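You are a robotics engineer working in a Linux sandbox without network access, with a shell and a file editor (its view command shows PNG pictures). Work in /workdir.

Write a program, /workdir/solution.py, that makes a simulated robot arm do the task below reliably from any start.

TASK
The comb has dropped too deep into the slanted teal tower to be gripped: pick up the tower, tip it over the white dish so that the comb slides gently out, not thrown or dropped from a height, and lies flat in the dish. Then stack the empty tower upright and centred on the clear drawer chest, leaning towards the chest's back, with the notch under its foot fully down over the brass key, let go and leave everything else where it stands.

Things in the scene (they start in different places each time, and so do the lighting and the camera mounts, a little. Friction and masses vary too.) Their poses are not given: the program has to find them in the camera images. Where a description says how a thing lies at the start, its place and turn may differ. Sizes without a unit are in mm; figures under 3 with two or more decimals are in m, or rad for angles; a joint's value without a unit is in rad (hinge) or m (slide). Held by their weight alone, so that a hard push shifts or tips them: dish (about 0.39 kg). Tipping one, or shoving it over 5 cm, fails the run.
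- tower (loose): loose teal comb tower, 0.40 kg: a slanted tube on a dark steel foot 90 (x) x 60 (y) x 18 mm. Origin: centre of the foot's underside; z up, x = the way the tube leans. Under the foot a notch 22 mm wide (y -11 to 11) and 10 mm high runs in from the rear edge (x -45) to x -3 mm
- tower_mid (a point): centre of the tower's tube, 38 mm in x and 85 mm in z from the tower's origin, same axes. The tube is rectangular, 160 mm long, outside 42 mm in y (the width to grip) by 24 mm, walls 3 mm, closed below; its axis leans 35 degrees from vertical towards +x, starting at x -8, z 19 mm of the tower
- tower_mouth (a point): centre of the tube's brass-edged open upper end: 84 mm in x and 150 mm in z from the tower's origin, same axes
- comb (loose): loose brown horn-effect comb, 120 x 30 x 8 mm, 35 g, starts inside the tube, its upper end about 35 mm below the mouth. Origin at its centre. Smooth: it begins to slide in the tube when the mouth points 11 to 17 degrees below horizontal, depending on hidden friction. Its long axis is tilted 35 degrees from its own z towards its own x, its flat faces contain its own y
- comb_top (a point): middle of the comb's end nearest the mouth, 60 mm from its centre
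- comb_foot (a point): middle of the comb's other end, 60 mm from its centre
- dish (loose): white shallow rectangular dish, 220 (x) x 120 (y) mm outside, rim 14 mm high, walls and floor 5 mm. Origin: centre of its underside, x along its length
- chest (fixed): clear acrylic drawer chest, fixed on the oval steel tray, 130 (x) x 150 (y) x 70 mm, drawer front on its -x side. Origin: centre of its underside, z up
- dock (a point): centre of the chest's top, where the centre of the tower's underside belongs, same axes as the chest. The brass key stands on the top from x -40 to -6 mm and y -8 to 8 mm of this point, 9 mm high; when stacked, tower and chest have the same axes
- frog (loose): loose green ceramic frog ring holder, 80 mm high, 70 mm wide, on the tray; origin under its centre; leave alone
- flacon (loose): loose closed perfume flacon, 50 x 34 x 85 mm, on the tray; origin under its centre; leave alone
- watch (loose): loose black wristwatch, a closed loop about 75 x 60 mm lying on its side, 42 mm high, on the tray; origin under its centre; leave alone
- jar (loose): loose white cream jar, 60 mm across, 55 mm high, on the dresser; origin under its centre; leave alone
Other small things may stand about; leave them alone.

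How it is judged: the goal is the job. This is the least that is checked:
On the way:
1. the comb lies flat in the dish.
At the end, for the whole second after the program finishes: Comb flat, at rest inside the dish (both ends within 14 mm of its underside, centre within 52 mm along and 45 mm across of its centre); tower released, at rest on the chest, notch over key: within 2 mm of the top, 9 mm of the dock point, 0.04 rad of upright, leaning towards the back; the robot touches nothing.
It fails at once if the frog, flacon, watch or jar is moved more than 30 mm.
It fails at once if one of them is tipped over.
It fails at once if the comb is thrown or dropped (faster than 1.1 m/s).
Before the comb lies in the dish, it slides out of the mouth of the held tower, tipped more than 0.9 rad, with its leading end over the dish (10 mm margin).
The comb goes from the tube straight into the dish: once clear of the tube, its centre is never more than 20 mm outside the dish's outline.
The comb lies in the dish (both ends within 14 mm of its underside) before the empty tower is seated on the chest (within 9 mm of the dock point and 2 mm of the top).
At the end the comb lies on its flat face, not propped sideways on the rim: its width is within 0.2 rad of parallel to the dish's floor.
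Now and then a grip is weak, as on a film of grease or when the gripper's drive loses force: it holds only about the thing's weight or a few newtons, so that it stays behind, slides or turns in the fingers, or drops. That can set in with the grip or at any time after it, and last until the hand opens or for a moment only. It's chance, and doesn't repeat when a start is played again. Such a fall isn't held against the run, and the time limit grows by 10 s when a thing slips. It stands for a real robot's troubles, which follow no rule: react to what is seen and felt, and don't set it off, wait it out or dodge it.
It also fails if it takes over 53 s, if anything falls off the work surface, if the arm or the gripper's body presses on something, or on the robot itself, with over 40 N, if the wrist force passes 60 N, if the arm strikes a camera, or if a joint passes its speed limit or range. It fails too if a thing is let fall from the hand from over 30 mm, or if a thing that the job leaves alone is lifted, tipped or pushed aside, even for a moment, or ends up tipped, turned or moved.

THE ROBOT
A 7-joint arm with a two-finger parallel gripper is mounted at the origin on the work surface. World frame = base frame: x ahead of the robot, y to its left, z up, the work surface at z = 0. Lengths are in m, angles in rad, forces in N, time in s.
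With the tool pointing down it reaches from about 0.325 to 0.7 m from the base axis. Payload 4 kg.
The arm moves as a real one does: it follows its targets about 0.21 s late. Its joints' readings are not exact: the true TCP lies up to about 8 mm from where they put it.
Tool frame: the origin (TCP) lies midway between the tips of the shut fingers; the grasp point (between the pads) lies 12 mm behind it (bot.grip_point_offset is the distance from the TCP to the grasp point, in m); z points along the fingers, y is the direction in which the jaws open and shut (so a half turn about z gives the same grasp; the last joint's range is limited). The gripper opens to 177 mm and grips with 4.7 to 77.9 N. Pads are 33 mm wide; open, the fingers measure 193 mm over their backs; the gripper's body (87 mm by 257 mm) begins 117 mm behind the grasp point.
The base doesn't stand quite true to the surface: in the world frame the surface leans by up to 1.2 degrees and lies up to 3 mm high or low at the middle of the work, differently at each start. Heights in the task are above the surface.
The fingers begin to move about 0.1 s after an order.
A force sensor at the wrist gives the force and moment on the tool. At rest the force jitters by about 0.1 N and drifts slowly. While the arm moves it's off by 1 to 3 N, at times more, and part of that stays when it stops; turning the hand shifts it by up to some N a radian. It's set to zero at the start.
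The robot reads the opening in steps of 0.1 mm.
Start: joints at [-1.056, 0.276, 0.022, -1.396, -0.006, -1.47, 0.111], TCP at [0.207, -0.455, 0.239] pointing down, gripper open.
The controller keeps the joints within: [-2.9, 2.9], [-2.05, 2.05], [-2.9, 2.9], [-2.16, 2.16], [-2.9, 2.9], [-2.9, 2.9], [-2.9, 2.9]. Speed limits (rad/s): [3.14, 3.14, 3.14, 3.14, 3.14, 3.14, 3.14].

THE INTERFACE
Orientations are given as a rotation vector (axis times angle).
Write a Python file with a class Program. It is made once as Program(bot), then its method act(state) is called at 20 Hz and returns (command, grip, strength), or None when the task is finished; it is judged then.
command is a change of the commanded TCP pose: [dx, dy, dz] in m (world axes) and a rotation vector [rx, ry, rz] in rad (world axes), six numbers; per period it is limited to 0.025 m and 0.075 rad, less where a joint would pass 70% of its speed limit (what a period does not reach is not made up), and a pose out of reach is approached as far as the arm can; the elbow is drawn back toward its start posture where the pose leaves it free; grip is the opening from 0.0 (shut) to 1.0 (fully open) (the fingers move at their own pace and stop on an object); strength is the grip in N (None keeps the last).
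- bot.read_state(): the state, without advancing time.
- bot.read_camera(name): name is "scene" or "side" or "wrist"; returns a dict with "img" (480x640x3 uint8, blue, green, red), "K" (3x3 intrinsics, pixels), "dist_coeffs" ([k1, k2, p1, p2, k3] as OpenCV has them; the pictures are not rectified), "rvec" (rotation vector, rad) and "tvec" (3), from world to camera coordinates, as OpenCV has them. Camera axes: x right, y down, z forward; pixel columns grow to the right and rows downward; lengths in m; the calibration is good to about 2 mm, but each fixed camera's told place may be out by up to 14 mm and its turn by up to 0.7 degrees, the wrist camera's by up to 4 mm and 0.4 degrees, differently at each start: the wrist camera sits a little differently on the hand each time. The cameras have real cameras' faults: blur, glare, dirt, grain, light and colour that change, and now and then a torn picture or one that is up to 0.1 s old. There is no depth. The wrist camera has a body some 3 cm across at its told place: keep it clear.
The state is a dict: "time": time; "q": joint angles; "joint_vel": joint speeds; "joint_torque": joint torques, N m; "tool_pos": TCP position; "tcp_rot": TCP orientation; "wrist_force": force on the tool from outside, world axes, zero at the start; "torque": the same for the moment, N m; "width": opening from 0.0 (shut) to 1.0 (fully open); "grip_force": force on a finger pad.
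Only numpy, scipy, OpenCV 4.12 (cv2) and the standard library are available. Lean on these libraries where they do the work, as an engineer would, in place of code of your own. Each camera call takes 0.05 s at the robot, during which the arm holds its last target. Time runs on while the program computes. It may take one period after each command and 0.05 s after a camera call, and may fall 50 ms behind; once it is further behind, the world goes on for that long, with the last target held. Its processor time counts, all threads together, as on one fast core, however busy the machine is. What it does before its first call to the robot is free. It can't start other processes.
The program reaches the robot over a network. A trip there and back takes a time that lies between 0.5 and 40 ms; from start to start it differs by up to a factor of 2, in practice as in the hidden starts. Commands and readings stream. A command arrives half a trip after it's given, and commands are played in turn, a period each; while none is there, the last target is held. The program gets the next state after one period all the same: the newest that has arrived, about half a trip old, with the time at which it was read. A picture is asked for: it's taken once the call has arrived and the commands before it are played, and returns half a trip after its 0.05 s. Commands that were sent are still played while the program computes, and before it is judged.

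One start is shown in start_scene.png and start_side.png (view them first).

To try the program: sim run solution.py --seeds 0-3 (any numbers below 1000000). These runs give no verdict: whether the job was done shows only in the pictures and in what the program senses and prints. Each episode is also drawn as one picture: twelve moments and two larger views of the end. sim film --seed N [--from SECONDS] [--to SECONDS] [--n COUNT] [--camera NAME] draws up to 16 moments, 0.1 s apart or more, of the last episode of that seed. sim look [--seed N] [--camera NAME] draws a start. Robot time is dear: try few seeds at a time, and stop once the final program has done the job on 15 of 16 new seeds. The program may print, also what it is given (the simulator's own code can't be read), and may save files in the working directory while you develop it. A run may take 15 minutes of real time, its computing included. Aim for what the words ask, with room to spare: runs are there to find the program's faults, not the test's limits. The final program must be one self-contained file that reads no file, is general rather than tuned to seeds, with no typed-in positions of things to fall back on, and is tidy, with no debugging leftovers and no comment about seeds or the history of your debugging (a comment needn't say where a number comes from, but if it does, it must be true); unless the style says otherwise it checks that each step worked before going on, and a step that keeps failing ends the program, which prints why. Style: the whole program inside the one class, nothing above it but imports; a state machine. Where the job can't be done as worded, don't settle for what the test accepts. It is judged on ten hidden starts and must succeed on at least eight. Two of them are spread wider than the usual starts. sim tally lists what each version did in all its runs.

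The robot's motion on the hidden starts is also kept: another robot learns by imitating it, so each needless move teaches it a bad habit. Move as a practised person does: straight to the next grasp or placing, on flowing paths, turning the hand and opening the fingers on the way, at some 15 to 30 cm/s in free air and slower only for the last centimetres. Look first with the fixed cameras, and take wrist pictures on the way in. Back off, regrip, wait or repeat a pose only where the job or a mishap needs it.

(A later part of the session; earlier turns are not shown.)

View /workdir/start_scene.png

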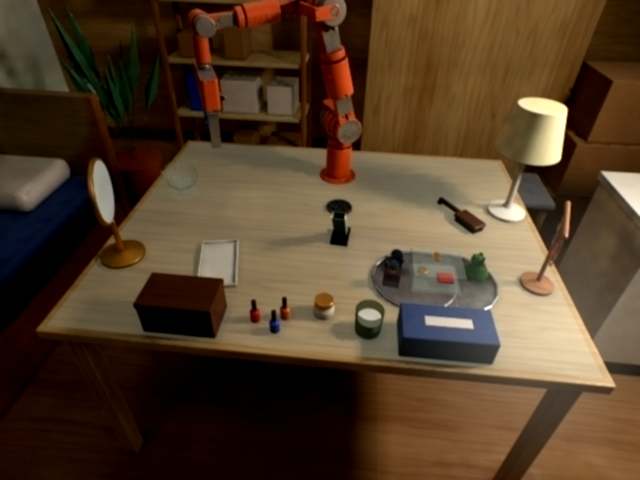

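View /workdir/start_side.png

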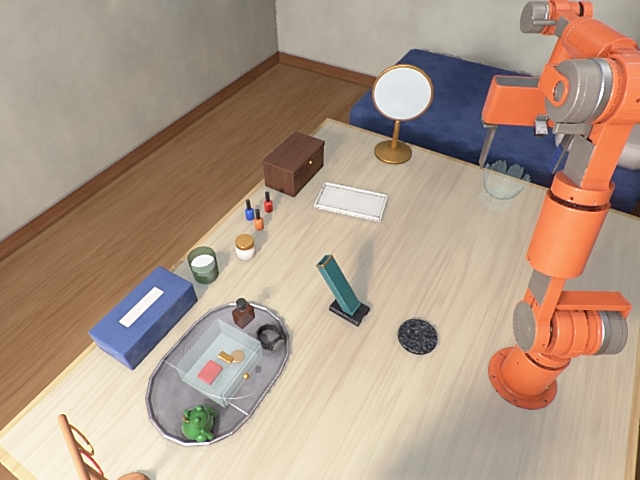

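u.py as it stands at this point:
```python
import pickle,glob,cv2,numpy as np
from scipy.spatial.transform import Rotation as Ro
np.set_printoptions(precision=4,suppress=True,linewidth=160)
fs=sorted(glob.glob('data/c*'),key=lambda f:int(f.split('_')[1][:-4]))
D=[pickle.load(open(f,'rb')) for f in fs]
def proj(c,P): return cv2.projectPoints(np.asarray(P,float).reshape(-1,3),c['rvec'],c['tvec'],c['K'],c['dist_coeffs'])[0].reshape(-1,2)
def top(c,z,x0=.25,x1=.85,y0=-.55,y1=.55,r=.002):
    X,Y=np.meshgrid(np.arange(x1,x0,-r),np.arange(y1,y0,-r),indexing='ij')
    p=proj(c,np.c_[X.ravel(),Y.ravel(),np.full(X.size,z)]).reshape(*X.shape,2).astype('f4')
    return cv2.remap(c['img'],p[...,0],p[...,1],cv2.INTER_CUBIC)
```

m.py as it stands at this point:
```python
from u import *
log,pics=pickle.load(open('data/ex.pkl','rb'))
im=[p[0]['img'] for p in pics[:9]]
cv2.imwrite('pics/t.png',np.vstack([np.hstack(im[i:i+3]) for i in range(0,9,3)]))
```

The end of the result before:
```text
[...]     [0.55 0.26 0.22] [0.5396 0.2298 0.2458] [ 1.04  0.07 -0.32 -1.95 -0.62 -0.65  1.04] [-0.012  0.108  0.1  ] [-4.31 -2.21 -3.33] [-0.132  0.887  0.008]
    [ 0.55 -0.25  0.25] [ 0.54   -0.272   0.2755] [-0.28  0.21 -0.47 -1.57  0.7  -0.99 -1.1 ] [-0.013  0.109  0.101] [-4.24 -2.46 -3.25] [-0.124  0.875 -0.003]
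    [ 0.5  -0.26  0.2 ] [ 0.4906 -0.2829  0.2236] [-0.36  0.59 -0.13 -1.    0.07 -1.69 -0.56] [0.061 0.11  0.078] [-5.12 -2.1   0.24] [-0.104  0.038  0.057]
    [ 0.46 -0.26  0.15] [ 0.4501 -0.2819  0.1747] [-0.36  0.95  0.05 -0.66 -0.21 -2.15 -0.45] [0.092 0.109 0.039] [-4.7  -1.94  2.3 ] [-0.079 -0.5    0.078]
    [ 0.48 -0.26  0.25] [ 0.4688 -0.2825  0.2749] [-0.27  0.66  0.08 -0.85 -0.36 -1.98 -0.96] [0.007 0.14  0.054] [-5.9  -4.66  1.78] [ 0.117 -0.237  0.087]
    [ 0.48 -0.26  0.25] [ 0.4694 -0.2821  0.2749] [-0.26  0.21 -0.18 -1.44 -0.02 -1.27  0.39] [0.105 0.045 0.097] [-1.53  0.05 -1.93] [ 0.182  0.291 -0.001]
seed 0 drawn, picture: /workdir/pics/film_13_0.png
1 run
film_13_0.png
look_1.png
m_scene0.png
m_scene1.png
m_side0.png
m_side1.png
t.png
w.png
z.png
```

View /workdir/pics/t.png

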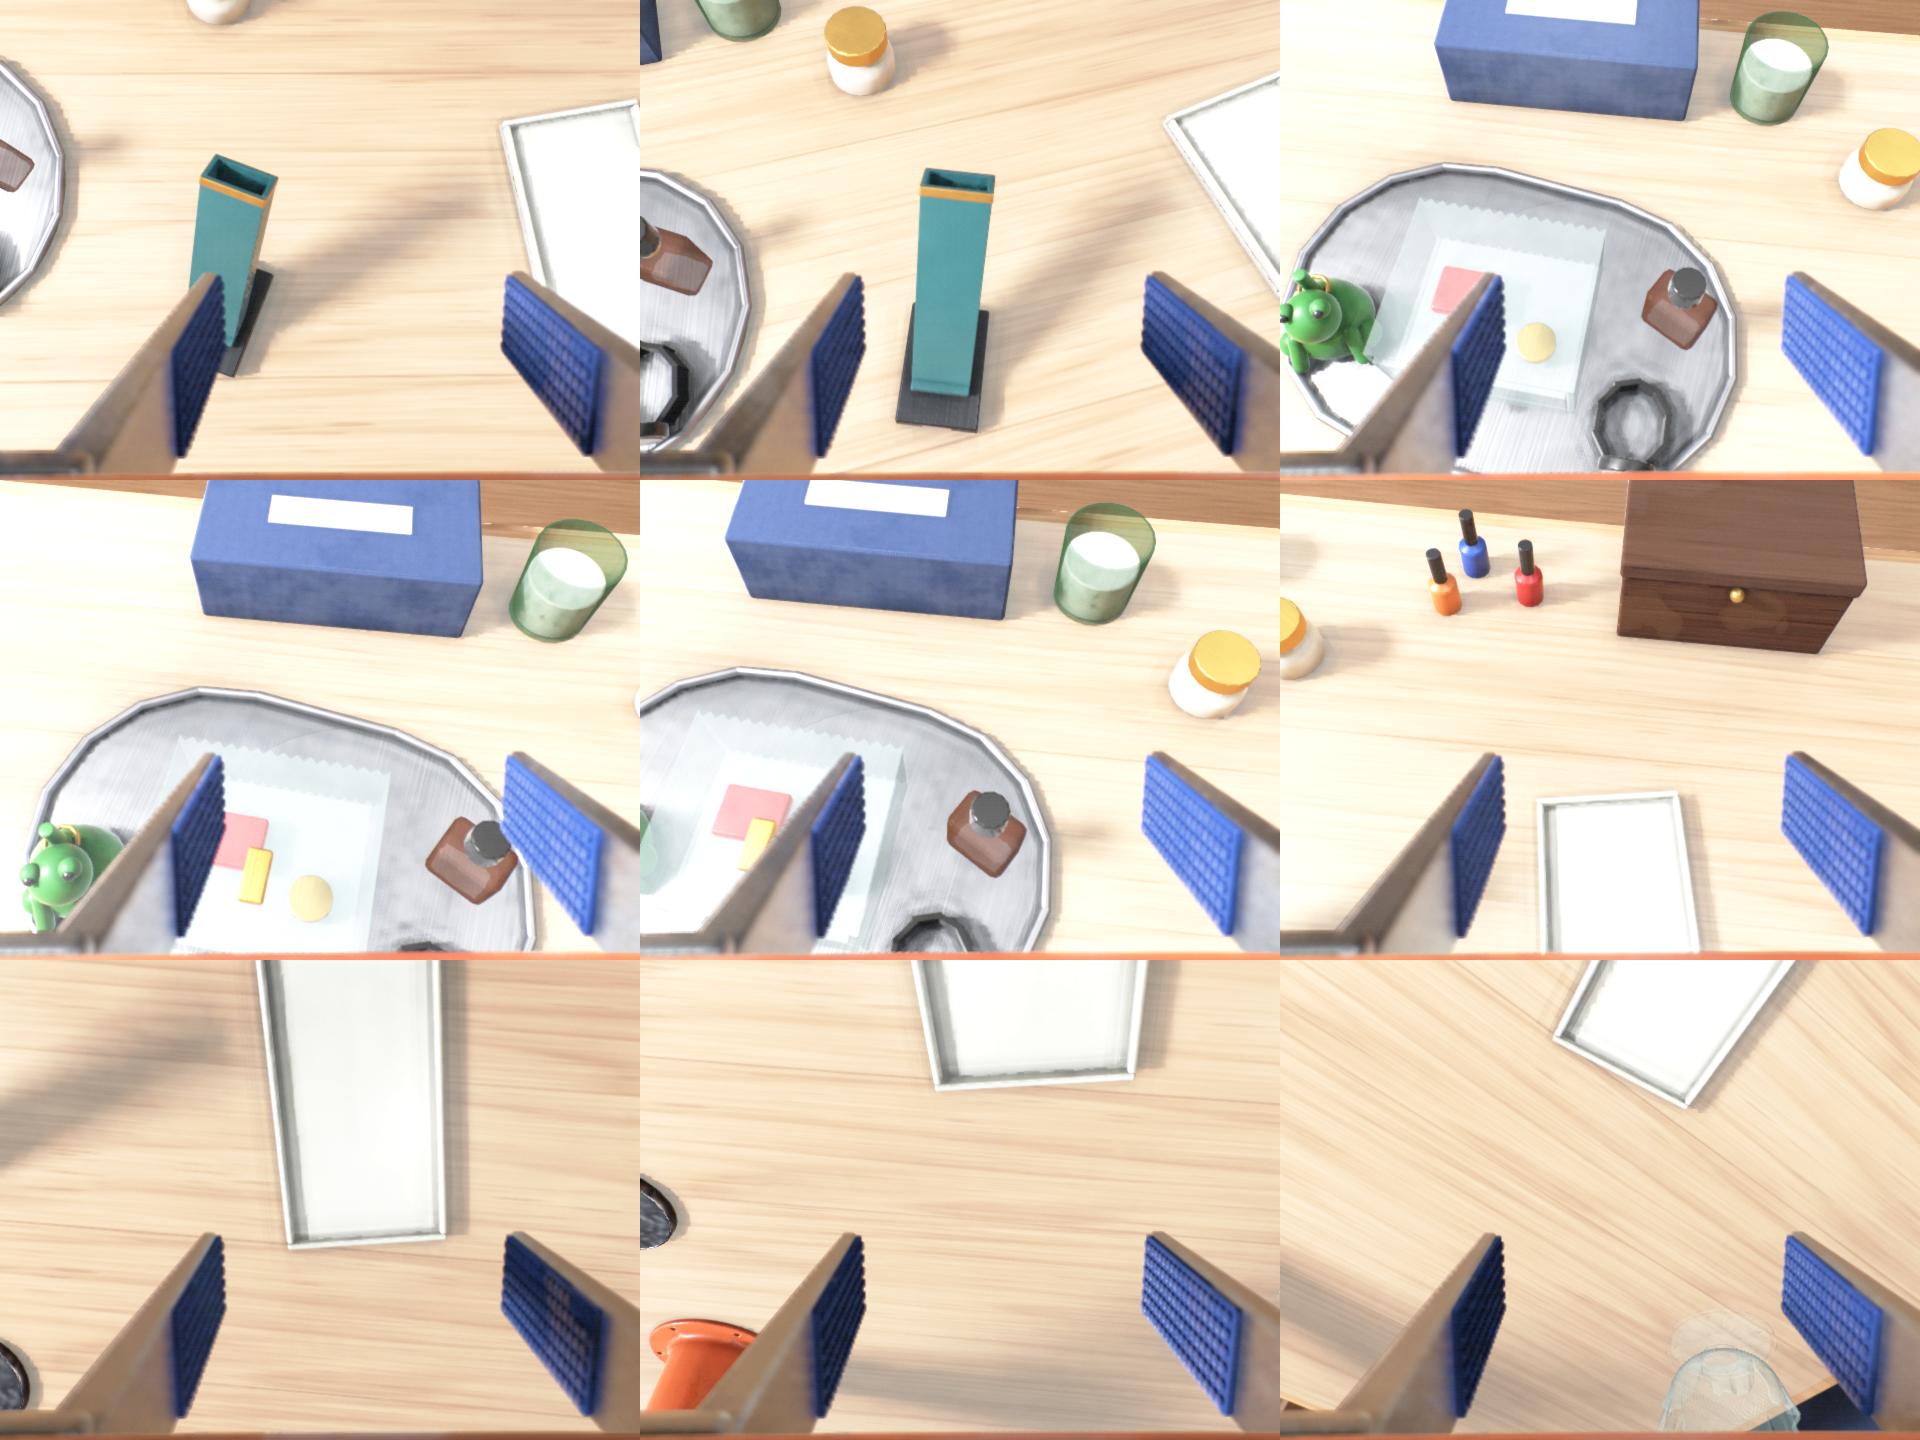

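```bash
cd /workdir; cat > k.py <<'E'
from u import *
from scipy.optimize import least_squares
log,pics=pickle.load(open('data/ex.pkl','rb'))
Q=np.array([s['q'] for s,c in log]);P=np.array([s['tool_pos'] for s,c in log]);RR=Ro.from_rotvec([s['tcp_rot'] for s,c in log])
import itertools
def rot(ax,Q): return Ro.from_rotvec(np.outer(Q,ax))
z=np.array([0,0,1.]);y=np.array([0,1.,0])
best=[]
for sg in itertools.product([1,-1],repeat=6):
    ax=[z,y*sg[0],z*sg[1],y*sg[2],z*sg[3],y*sg[4],z*sg[5]]
    R=Ro.identity(len(Q));Rs=[]
    for i in range(7): R=R*rot(ax[i],Q[:,i]);Rs.append(R)
    E=R.inv()*RR; best.append(((E*E.mean().inv()).magnitude().std()+(E*E.mean().inv()).magnitude().mean(),sg,E.mean().as_rotvec(),Rs))
best.sort(key=lambda b:b[0])
for b in best[:3]:print(b[:3])
Rs=best[0][3]
A=np.concatenate([np.tile(np.eye(3),(len(Q),1,1))]+[R.as_matrix() for R in Rs],2).reshape(-1,24)
x=np.linalg.lstsq(A,P.ravel(),rcond=1e-4)[0];print(x.reshape(-1,3),np.abs(A@x-P.ravel()).max())
t=np.array([s['time'] for s,c in log]);C=P[0]+np.cumsum([c[:3] for s,c in log],0)
for i in range(0,66,2):print(round(t[i],3),C[i],P[i],log[i][0]['wrist_force'],log[i][0]['width'],log[i][0]['grip_force'])
E
python3 k.py
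```

View /workdir/pics/film_13_0.png

```text
(np.float64(8.46005834495894e-16), (1, 1, -1, 1, -1, 1), array([ 0.    , -0.    ,  3.1416]))
(np.float64(0.47463909134845006), (-1, 1, 1, -1, -1, -1), array([ 2.952,  0.16 , -0.453]))
(np.float64(0.7491535127604325), (1, -1, -1, 1, -1, 1), array([-0.0273,  0.3849, -2.8535]))
[[ 0.     -0.      0.117 ]
 [ 0.      0.0328  0.117 ]
 [-0.      0.0328  0.2243]
 [ 0.     -0.0329  0.2243]
 [-0.     -0.0329  0.1876]
 [-0.     -0.0263  0.1876]
 [ 0.     -0.0263  0.1944]
 [ 0.     -0.      0.1944]] 1.3877787807814457e-15
0.0 [ 0.2086 -0.4521  0.2349] [ 0.2086 -0.4522  0.2349] [0. 0. 0.] 0.9999098083427284 0.0
0.1 [ 0.2091 -0.4514  0.235 ] [ 0.2086 -0.4522  0.2349] [ 0.0804 -0.111  -0.0483] 0.9999098083427284 0.0
0.2 [ 0.2107 -0.4487  0.2353] [ 0.2086 -0.4522  0.2348] [-0.311   0.0621 -0.3195] 0.9388613303269447 0.0
0.3 [ 0.2139 -0.4433  0.2359] [ 0.2086 -0.4522  0.235 ] [-0.4807 -0.2343 -0.8665] 0.8321871476888388 0.0
0.4 [ 0.2191 -0.4346  0.2368] [ 0.2092 -0.4524  0.2365] [-0.3846 -0.3163 -0.2554] 0.7203720405862458 0.0
0.5 [ 0.2266 -0.4222  0.2382] [ 0.2093 -0.4497  0.2379] [-0.9832 -0.8171 -0.5415] 0.6226944757609921 0.0
0.6 [ 0.2362 -0.4062  0.24  ] [ 0.2128 -0.4427  0.2395] [-1.2113 -0.696  -0.6624] 0.6027733934611048 0.0
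0.7 [ 0.248  -0.3866  0.2422] [ 0.2199 -0.4319  0.2411] [-1.3683 -0.4627 -0.7188] 0.6002029312288614 0.0
0.8 [ 0.2617 -0.3638  0.2448] [ 0.2289 -0.4176  0.243 ] [-1.2044 -0.2269 -1.36  ] 0.6002029312288614 0.0
0.9 [ 0.277  -0.3382  0.2477] [ 0.2388 -0.399   0.2451] [-1.8121 -0.5956 -1.3011] 0.6002029312288614 0.0
1.0 [ 0.2937 -0.3104  0.2508] [ 0.2516 -0.3786  0.2476] [-1.2484 -0.0549 -1.546 ] 0.6002029312288614 0.0
1.1 [ 0.3113 -0.2811  0.2541] [ 0.2661 -0.355   0.2504] [-1.4764 -0.2017 -1.2324] 0.6002029312288614 0.0
1.2 [ 0.3293 -0.2511  0.2574] [ 0.282  -0.329   0.2535] [-0.8711  0.831  -1.4211] 0.6002029312288614 0.0
1.3 [ 0.3473 -0.2211  0.2608] [ 0.299  -0.3012  0.2567] [-3.6732 -0.3035 -1.3246] 0.6002029312288614 0.0
1.4 [ 0.3649 -0.1918  0.2641] [ 0.3168 -0.2721  0.26  ] [-2.644   1.414  -1.6205] 0.6002029312288614 0.0
1.5 [ 0.3816 -0.164   0.2672] [ 0.3351 -0.2417  0.2633] [-2.639   1.2372 -1.2167] 0.6002029312288614 0.0
1.6 [ 0.3969 -0.1384  0.2701] [ 0.3526 -0.2125  0.2665] [-3.0859  0.7152 -0.9763] 0.6002029312288614 0.0
1.7 [ 0.4106 -0.1156  0.2726] [ 0.3692 -0.1843  0.2696] [-3.5364 -0.3946 -1.5328] 0.6002029312288614 0.0
1.8 [ 0.4224 -0.096   0.2748] [ 0.3848 -0.1578  0.2725] [-4.4641 -0.1879 -1.9168] 0.6002029312288614 0.0
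1.9 [ 0.432  -0.0799  0.2766] [ 0.3989 -0.1336  0.2751] [-3.3847 -1.2472 -1.632 ] 0.6002029312288614 0.0
2.0 [ 0.4394 -0.0676  0.278 ] [ 0.4114 -0.112   0.2774] [-4.104  -1.0667 -1.6708] 0.6002029312288614 0.0
2.1 [ 0.4447 -0.0588  0.279 ] [ 0.422  -0.0929  0.2793] [-4.4671 -0.9516 -1.2002] 0.6002029312288614 0.0
2.2 [ 0.4479 -0.0534  0.2796] [ 0.4303 -0.0782  0.281 ] [-5.3271 -1.3653 -1.8076] 0.6002029312288614 0.0
2.3 [ 0.4495 -0.0508  0.2799] [ 0.4364 -0.0673  0.2825] [-4.5763 -0.5334 -1.088 ] 0.6002029312288614 0.0
2.4 [ 0.45 -0.05  0.28] [ 0.4409 -0.0594  0.2825] [-4.2893 -1.1058 -2.4419] 0.6002029312288614 0.0
2.5 [ 0.45 -0.05  0.28] [ 0.4435 -0.0554  0.282 ] [-4.7417 -1.8226 -2.6057] 0.6002029312288614 0.0
2.6 [ 0.45 -0.05  0.28] [ 0.4456 -0.0539  0.2826] [-4.5554 -1.9631 -2.1199] 0.6002029312288614 0.0
2.7 [ 0.45 -0.05  0.28] [ 0.4467 -0.0534  0.283 ] [-4.6423 -1.7329 -2.3709] 0.6002029312288614 0.0
2.8 [ 0.45 -0.05  0.28] [ 0.4472 -0.0533  0.2832] [-4.5191 -1.9497 -2.322 ] 0.6002029312288614 0.0
2.9 [ 0.45 -0.05  0.28] [ 0.4475 -0.0533  0.2834] [-4.5246 -2.0877 -2.1046] 0.6002029312288614 0.0
3.0 [ 0.45 -0.05  0.28] [ 0.4477 -0.0533  0.2835] [-4.5885 -2.1231 -2.116 ] 0.6002029312288614 0.0
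3.1 [ 0.45 -0.05  0.28] [ 0.4478 -0.0532  0.2835] [-4.3512 -1.7399 -2.1728] 0.6002029312288614 0.0
3.267 [ 0.4499 -0.0491  0.2795] [ 0.4479 -0.0532  0.2836] [-4.3471 -1.9018 -2.0966] 0.6002029312288614 0.0
```

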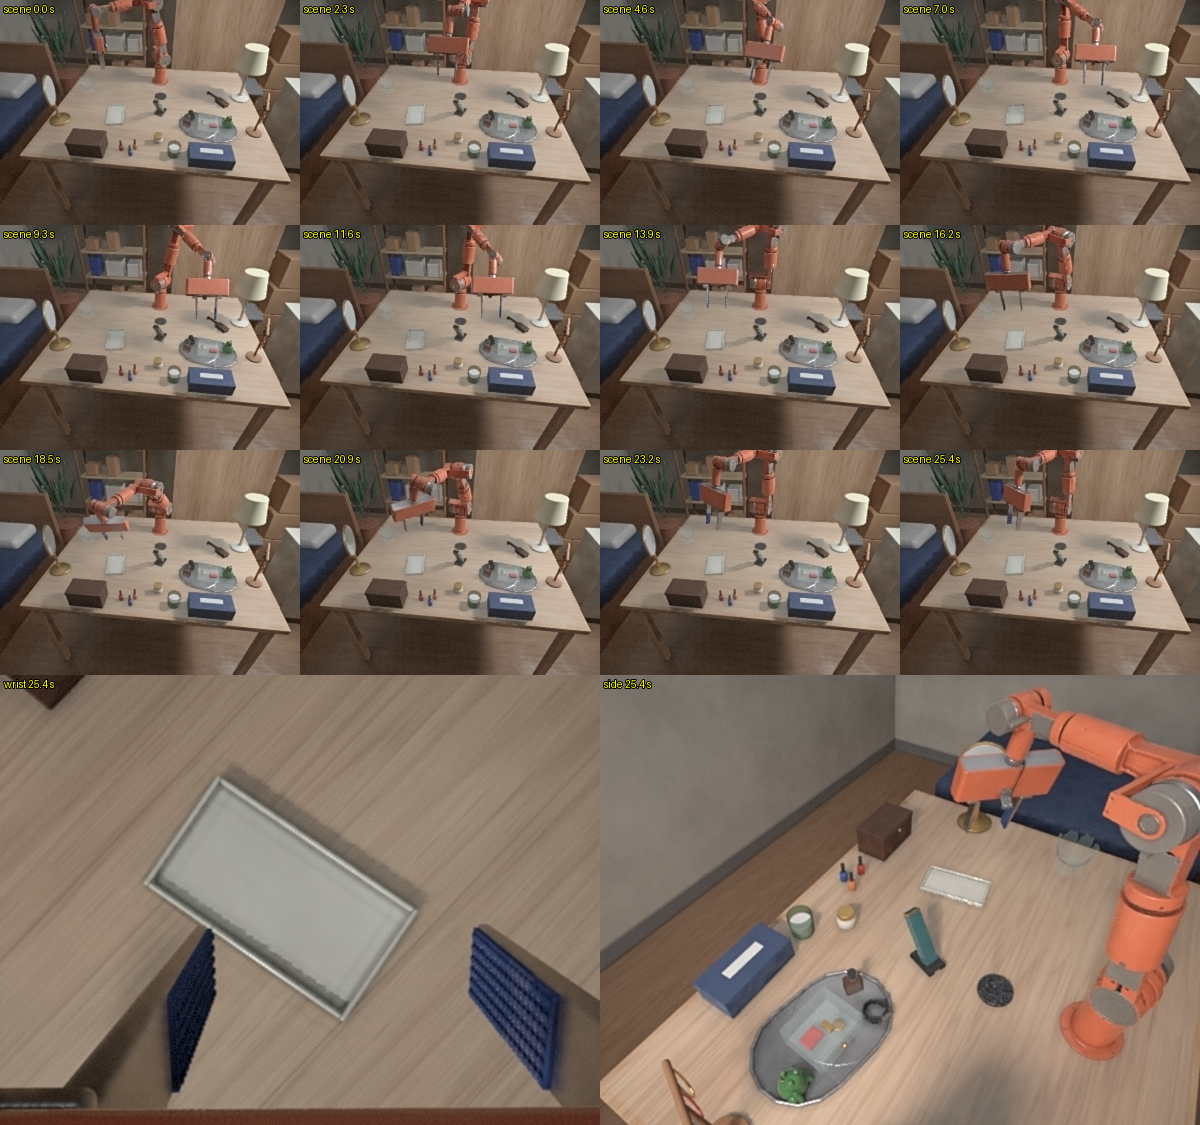

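```bash
cd /workdir; cat > ex2.py <<'E'
import numpy as np, cv2, pickle, os
from scipy.spatial.transform import Rotation as Ro
def ori(yaw,a): return Ro.from_euler('z',yaw)*Ro.from_euler('y',-np.radians(a))*Ro.from_euler('x',np.pi)
class Program:
    def __init__(s,bot):
        s.bot=bot; s.g=None; s.log=[]; s.pics=[]; s.mov=[]
    def run(s):
        p=s.st['tool_pos'].copy(); R=Ro.from_rotvec(s.st['tcp_rot'])
        W=[([.58,-.17,.16],0,0,2.5),([.58,-.25,.13],0,0,1),([.53,-.21,.13],0,25,1.2),([.53,-.26,.14],.7,20,1.2),([.54,-.16,.14],-.7,20,1.8),([.58,-.2,.15],0,-20,1.8),([.6,-.12,.2],0,15,1.5),([.6,-.32,.2],0,15,2.0)]
        for k,(q,y,a,T) in enumerate(W):
            q=np.array(q);R1=ori(y,a);n=int(T*20);u=np.linspace(0,1,n+1);u=u**3*(10-15*u+6*u*u);rv=(R1*R.inv()).as_rotvec()
            for i,du in enumerate(np.diff(u)):
                yield np.r_[(q-p)*du,rv*du]
                if k==7 and i%2: s.mov.append((s.bot.read_camera('wrist'),s.st,s.bot.read_state()))
            for i in range(12): yield np.zeros(6)
            p,R=q,R1
            s.pics.append((s.bot.read_camera('wrist'),s.st))
    def act(s,st):
        s.st=st
        if s.g is None: s.g=s.run()
        c=next(s.g,None)
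        if c is None:
            pickle.dump((s.log,s.pics,s.mov),open('data/ex2.pkl','wb'));return None
        s.log.append((st,c))
        return c,1.,40
E
sim run ex2.py --seeds 9
cat > m.py <<'E'
from u import *
log,pics,mov=pickle.load(open('data/ex2.pkl','rb'))
im=[p[0]['img'] for p in pics]+[mov[10][0]['img']]
cv2.imwrite('pics/t.png',np.vstack([np.hstack(im[i:i+3]) for i in range(0,9,3)]))
print(mov[0][0].keys())
E
python3 m.py
```

View /workdir/pics/t.png

```text
seed 9: ran (20.79 s)
  peaks (forces smoothed over 0.04 s; joint_speed as a share of its limit): {'wrist_N': 1.56, 'joint_speed': 0.7}
seed 9 drawn, picture: /workdir/pics/film_14_9.png
1 run
dict_keys(['img', 'K', 'dist_coeffs', 'rvec', 'tvec'])
```

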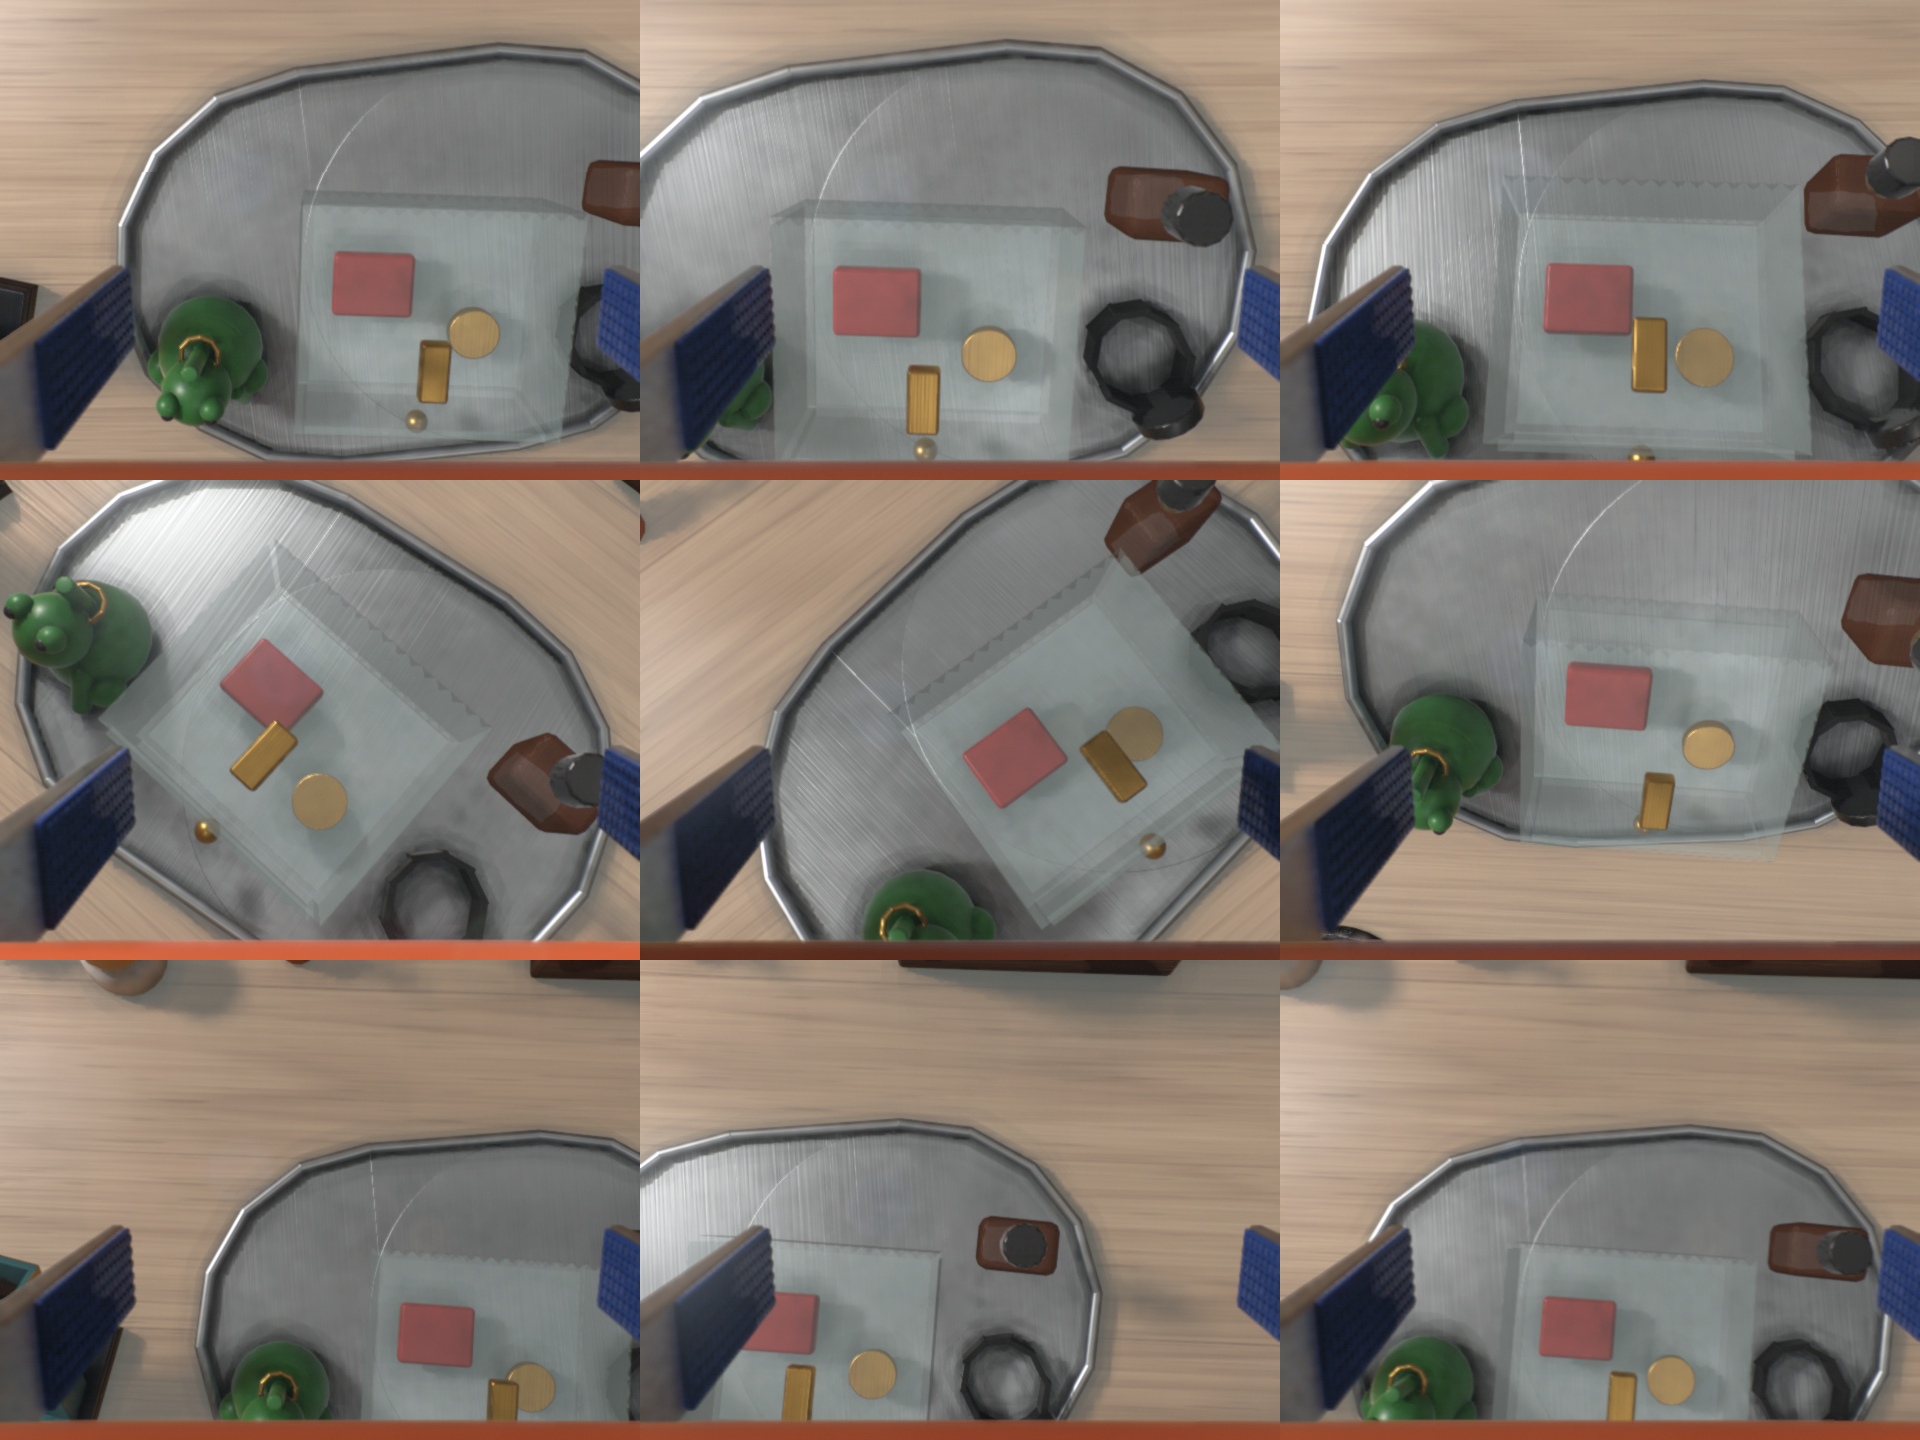

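```bash
cd /workdir; cat > cal.py <<'E'
from u import *
from scipy.optimize import least_squares
log,pics,mov=pickle.load(open('data/ex2.pkl','rb'))
V=[p[0] for p in pics[:7]]
def T(x):
    M=np.eye(4);M[:3,:3]=Ro.from_rotvec(x[3:6]).as_matrix();M[:3,3]=x[:3];return M
def box(x0,x1,y0,y1,z0,z1): return np.array([[x,y,z] for x in(x0,x1) for y in(y0,y1) for z in(z0,z1)])
def cyl(x,y,r,z0,z1): return np.array([[x+r*np.cos(a),y+r*np.sin(a),z] for a in np.arange(24)*np.pi/12 for z in(z0,z1)])
def tri(obs):
    return least_squares(lambda P:np.concatenate([proj(V[i],P)[0]-np.array(u)%[640,480] for i,u in obs]),[.6,-.2,.05])
pts=dict(key=[(0,(434,372)),(1,(923,401)),(2,(1649,355)),(3,(264,755)),(4,(1113,767)),(5,(1657,803))],
pad=[(0,(373,284)),(1,(876,302)),(2,(1589,299)),(3,(271,687)),(4,(1015,758)),(5,(1608,697))],
coin=[(0,(473,334)),(1,(988,355)),(2,(1704,357)),(3,(319,801)),(4,(1135,734)),(5,(1708,746))],
knob=[(0,(416,421)),(1,(925,450)),(3,(205,831)),(4,(1153,846))],
c1=[(1,(771,221)),(2,(1501,178)),(3,(277,540)),(5,(1524,640))],c2=[(1,(1085,228)),(2,(1802,186)),(3,(491,724)),(5,(1832,662))])
X={}
for k,o in pts.items(): r=tri(o);X[k]=r.x;print(k,r.x,np.abs(r.fun).max())
d=X['c1']-X['c2'];yaw=np.arctan2(-d[0],d[1]);print(yaw,np.linalg.norm(d))
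R=Ro.from_euler('z',yaw);O=X['key']-R.apply([-.023,0,.007])
for k in X:print(k,R.inv().apply(X[k]-O))
def parts(x): return [box(-.040+x[24],-.006-x[24],-.008+x[24],.008-x[24],0,.009-x[24]),box(*x[12:18]),cyl(*x[18:23])]
p=R.inv().apply(X['pad']-O);c=R.inv().apply(X['coin']-O)
x0=np.r_[O,0,0,yaw,np.zeros(6),p[0]-.02,p[0]+.02,p[1]-.025,p[1]+.025,p[2]-.008,p[2]+.003,c[0],c[1],.016,c[2]-.006,c[2]+.002,0,0.0003]
CH=[(-1,1,0),(0,-1,1),(-1,.5,.5)]
def pr(v,x,P):
    M=T(x[6:12])@T(np.r_[v['tvec'],v['rvec']])@T(x[:6])
    return cv2.projectPoints(P@M[:3,:3].T+M[:3,3],np.zeros(3),np.zeros(3),v['K'],v['dist_coeffs'])[0][:,0]
def match(V,x,Rr):
    out=[]
    for v in V:
        ps=parts(x);uv=[pr(v,x,P) for P in ps];H=[cv2.convexHull(u.astype('f4'),returnPoints=False)[:,0] for u in uv]
        for k in range(3):
            g=v['img'].astype('f4')@np.float32(CH[k]);u=uv[k];rows=[]
            for a,b in zip(H[k],np.roll(H[k],-1)):
                L=np.linalg.norm(u[b]-u[a]);n=int(L/3)
                if k<2 and L<14 or n<1: continue
                t=(u[b]-u[a])/L;N=np.array([t[1],-t[0]])
                for f in (np.arange(n)+.5)/n:
                    if k<2 and min(f,1-f)*L<5:continue
                    q=u[a]+f*(u[b]-u[a])
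                    if q[1]>452 or any(cv2.pointPolygonTest(uv[j][H[j]].astype('f4'),tuple(q),True)>-6 for j in range(3) if j!=k):continue
                    s=np.arange(-Rr,Rr+.1,.5);S=(q+s[:,None]*N).astype('f4');pf=cv2.remap(g,S[None,:,0].copy(),S[None,:,1].copy(),1)[0]
                    e=pf[:-4]-pf[4:];i=e.argmax()
                    if e[i]<8:continue
                    w=np.maximum(e-e[i]*.5,0)*(abs(np.arange(len(e))-i)<6)
                    rows.append((a,b,f,*N,(q@N)+(w@s[2:-2])/w.sum()))
            if rows: out.append((v,k,np.array(rows)))
    return out
def res(M,x):
    ps=parts(x);r=[]
    for v,k,A in M:
        u=pr(v,x,ps[k]);a=A[:,0].astype(int);b=A[:,1].astype(int)
        r.append(((u[a]+A[:,2:3]*(u[b]-u[a]))*A[:,3:5]).sum(1)-A[:,5])
    return np.concatenate(r)
x=x0.copy();sg=np.r_[1,1,1,.02,.02,1,[.003]*3,[.005]*3,[.01]*11,1,.001]
for Rr in (9,6,4,4):
    M=match(V,x,Rr);x=least_squares(lambda x:np.r_[res(M,x),(x-x0)/sg],x,loss='soft_l1',f_scale=.5,x_scale=sg.clip(0,.01)).x;print(res(M,x).std())
print(x[:12]);print(x[12:]*1000)
E0=T(x[:6])
for k in X:print(k,(np.linalg.inv(E0)@np.r_[X[k],1])[:3])
for v,s0,s1 in [(p[0],p[1],p[1]) for p in pics]+mov:
    y=x.copy()
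    for Rr in (25,8,4):
        M=match([v],y,Rr);y[:2]=least_squares(lambda d:res(M,np.r_[d,y[2:]]),y[:2],loss='soft_l1',f_scale=.5).x
    C=-Ro.from_rotvec(v['rvec']).inv().apply(v['tvec'])
    cc=lambda s:s['tool_pos']+Ro.from_rotvec(s['tcp_rot']).apply([.0732,-.0165,-.2239])
    print(round(s0['time'],3),round(s1['time'],3),(y-x)[:2]*1000,C[1].round(4),cc(s0)[1].round(4),cc(s1)[1].round(4))
E
python3 cal.py
cat > m.py <<'E'
from u import *
log,pics=pickle.load(open('data/ex.pkl','rb'))
cv2.imwrite('pics/t.png',np.hstack([cv2.resize(pics[i][0]['img'][140:450,x:x+160],None,fx=4,fy=4,interpolation=cv2.INTER_CUBIC) for i,x in ((0,150),(1,230))]))
E
python3 m.py
```

View /workdir/pics/t.png

```text
key [ 0.512  -0.2179  0.081 ] 4.22037692080454
pad [ 0.5454 -0.1891  0.0264] 4.11627905667882
coin [ 0.513  -0.2529  0.0259] 3.0225072466431584
knob [ 0.461  -0.216   0.0409] 2.7012554426162296
c1 [ 0.6018 -0.1473  0.0741] 4.041221090774172
c2 [ 0.5975 -0.2952  0.0755] 4.620106741342312
-0.029048197016232357 0.147962835226165
key [-0.023 -0.     0.007]
pad [ 0.0096  0.0297 -0.0475]
coin [-0.0209 -0.035  -0.0481]
knob [-0.074   0.0003 -0.033 ]
c1 [0.0648 0.0732 0.0002]
c2 [ 0.0648 -0.0748  0.0015]
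0.6068227063997266
0.5247760358432775
0.4370374394194811
0.43271478178658584
[ 0.5347 -0.2166  0.0757 -0.0102 -0.0024 -0.0274  0.0026 -0.0004  0.0003  0.0007 -0.0001  0.0091]
[-10.3347  28.4359   6.2002  55.034  -54.0687 -46.5376 -20.9578 -34.5465  15.9378 -49.1609 -49.052    0.       0.8177]
key [-0.0227 -0.002   0.0053]
pad [ 0.0099  0.0282 -0.049 ]
coin [-0.0208 -0.0364 -0.0502]
knob [-0.0737 -0.0012 -0.0346]
c1 [ 0.0652  0.0711 -0.001 ]
c2 [ 0.065  -0.0768 -0.0012]
3.1 3.1 [0.3579 0.3307] -0.1541 -0.1543 -0.1543
4.767 4.767 [-0.2083 -0.0508] -0.2346 -0.2348 -0.2348
6.625 6.625 [0.0214 0.1596] -0.1933 -0.1934 -0.1934
8.483 8.483 [ 0.0776 -0.0823] -0.2528 -0.2528 -0.2528
10.942 10.942 [-0.0111 -0.136 ] -0.1453 -0.1453 -0.1453
13.4 13.4 [ 0.0183 -0.1774] -0.1855 -0.1855 -0.1855
15.567 15.567 [-0.1588 -0.0218] -0.1074 -0.1071 -0.1071
19.433 19.433 [-0.3103  0.3423] -0.3062 -0.3062 -0.3062
15.725 15.783 [-0.1628  0.0204] -0.1063 -0.1064 -0.1063
15.883 15.95 [-0.1672  0.0617] -0.1062 -0.1062 -0.1064
16.05 16.108 [-0.1722  0.0734] -0.1067 -0.1067 -0.1068
16.208 16.267 [-0.1813  0.1953] -0.1082 -0.1081 -0.1096
16.367 16.425 [-0.1504  0.322 ] -0.1135 -0.1132 -0.1159
16.525 16.583 [-0.1259  0.3786] -0.122 -0.1216 -0.1253
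16.683 16.75 [-0.0942  0.5608] -0.1333 -0.1327 -0.138
16.85 16.908 [-0.0796  0.7314] -0.1479 -0.1471 -0.1527
17.008 17.067 [-0.1298  0.7187] -0.1635 -0.1628 -0.1681
17.167 17.233 [-0.1215  0.9469] -0.1794 -0.1785 -0.186
17.333 17.392 [-0.0662  1.0893] -0.1992 -0.1983 -0.2045
17.492 17.55 [-0.1132  0.91  ] -0.217 -0.216 -0.2232
17.65 17.708 [-0.183   0.9497] -0.2354 -0.2347 -0.2403
17.808 17.867 [-0.1819  0.9415] -0.2518 -0.2511 -0.2566
17.967 18.033 [-0.2021  0.9155] -0.2667 -0.2661 -0.2716
18.133 18.192 [-0.2524  0.7816] -0.28 -0.2795 -0.2833
18.292 18.35 [-0.2579  0.6916] -0.2899 -0.2896 -0.2925
18.45 18.517 [-0.3257 -0.9257] -0.2974 -0.2971 -0.2994
18.617 18.675 [-0.2854  0.5139] -0.3005 -0.3022 -0.3033
18.775 18.833 [-0.2971  0.3947] -0.3046 -0.3046 -0.305
```

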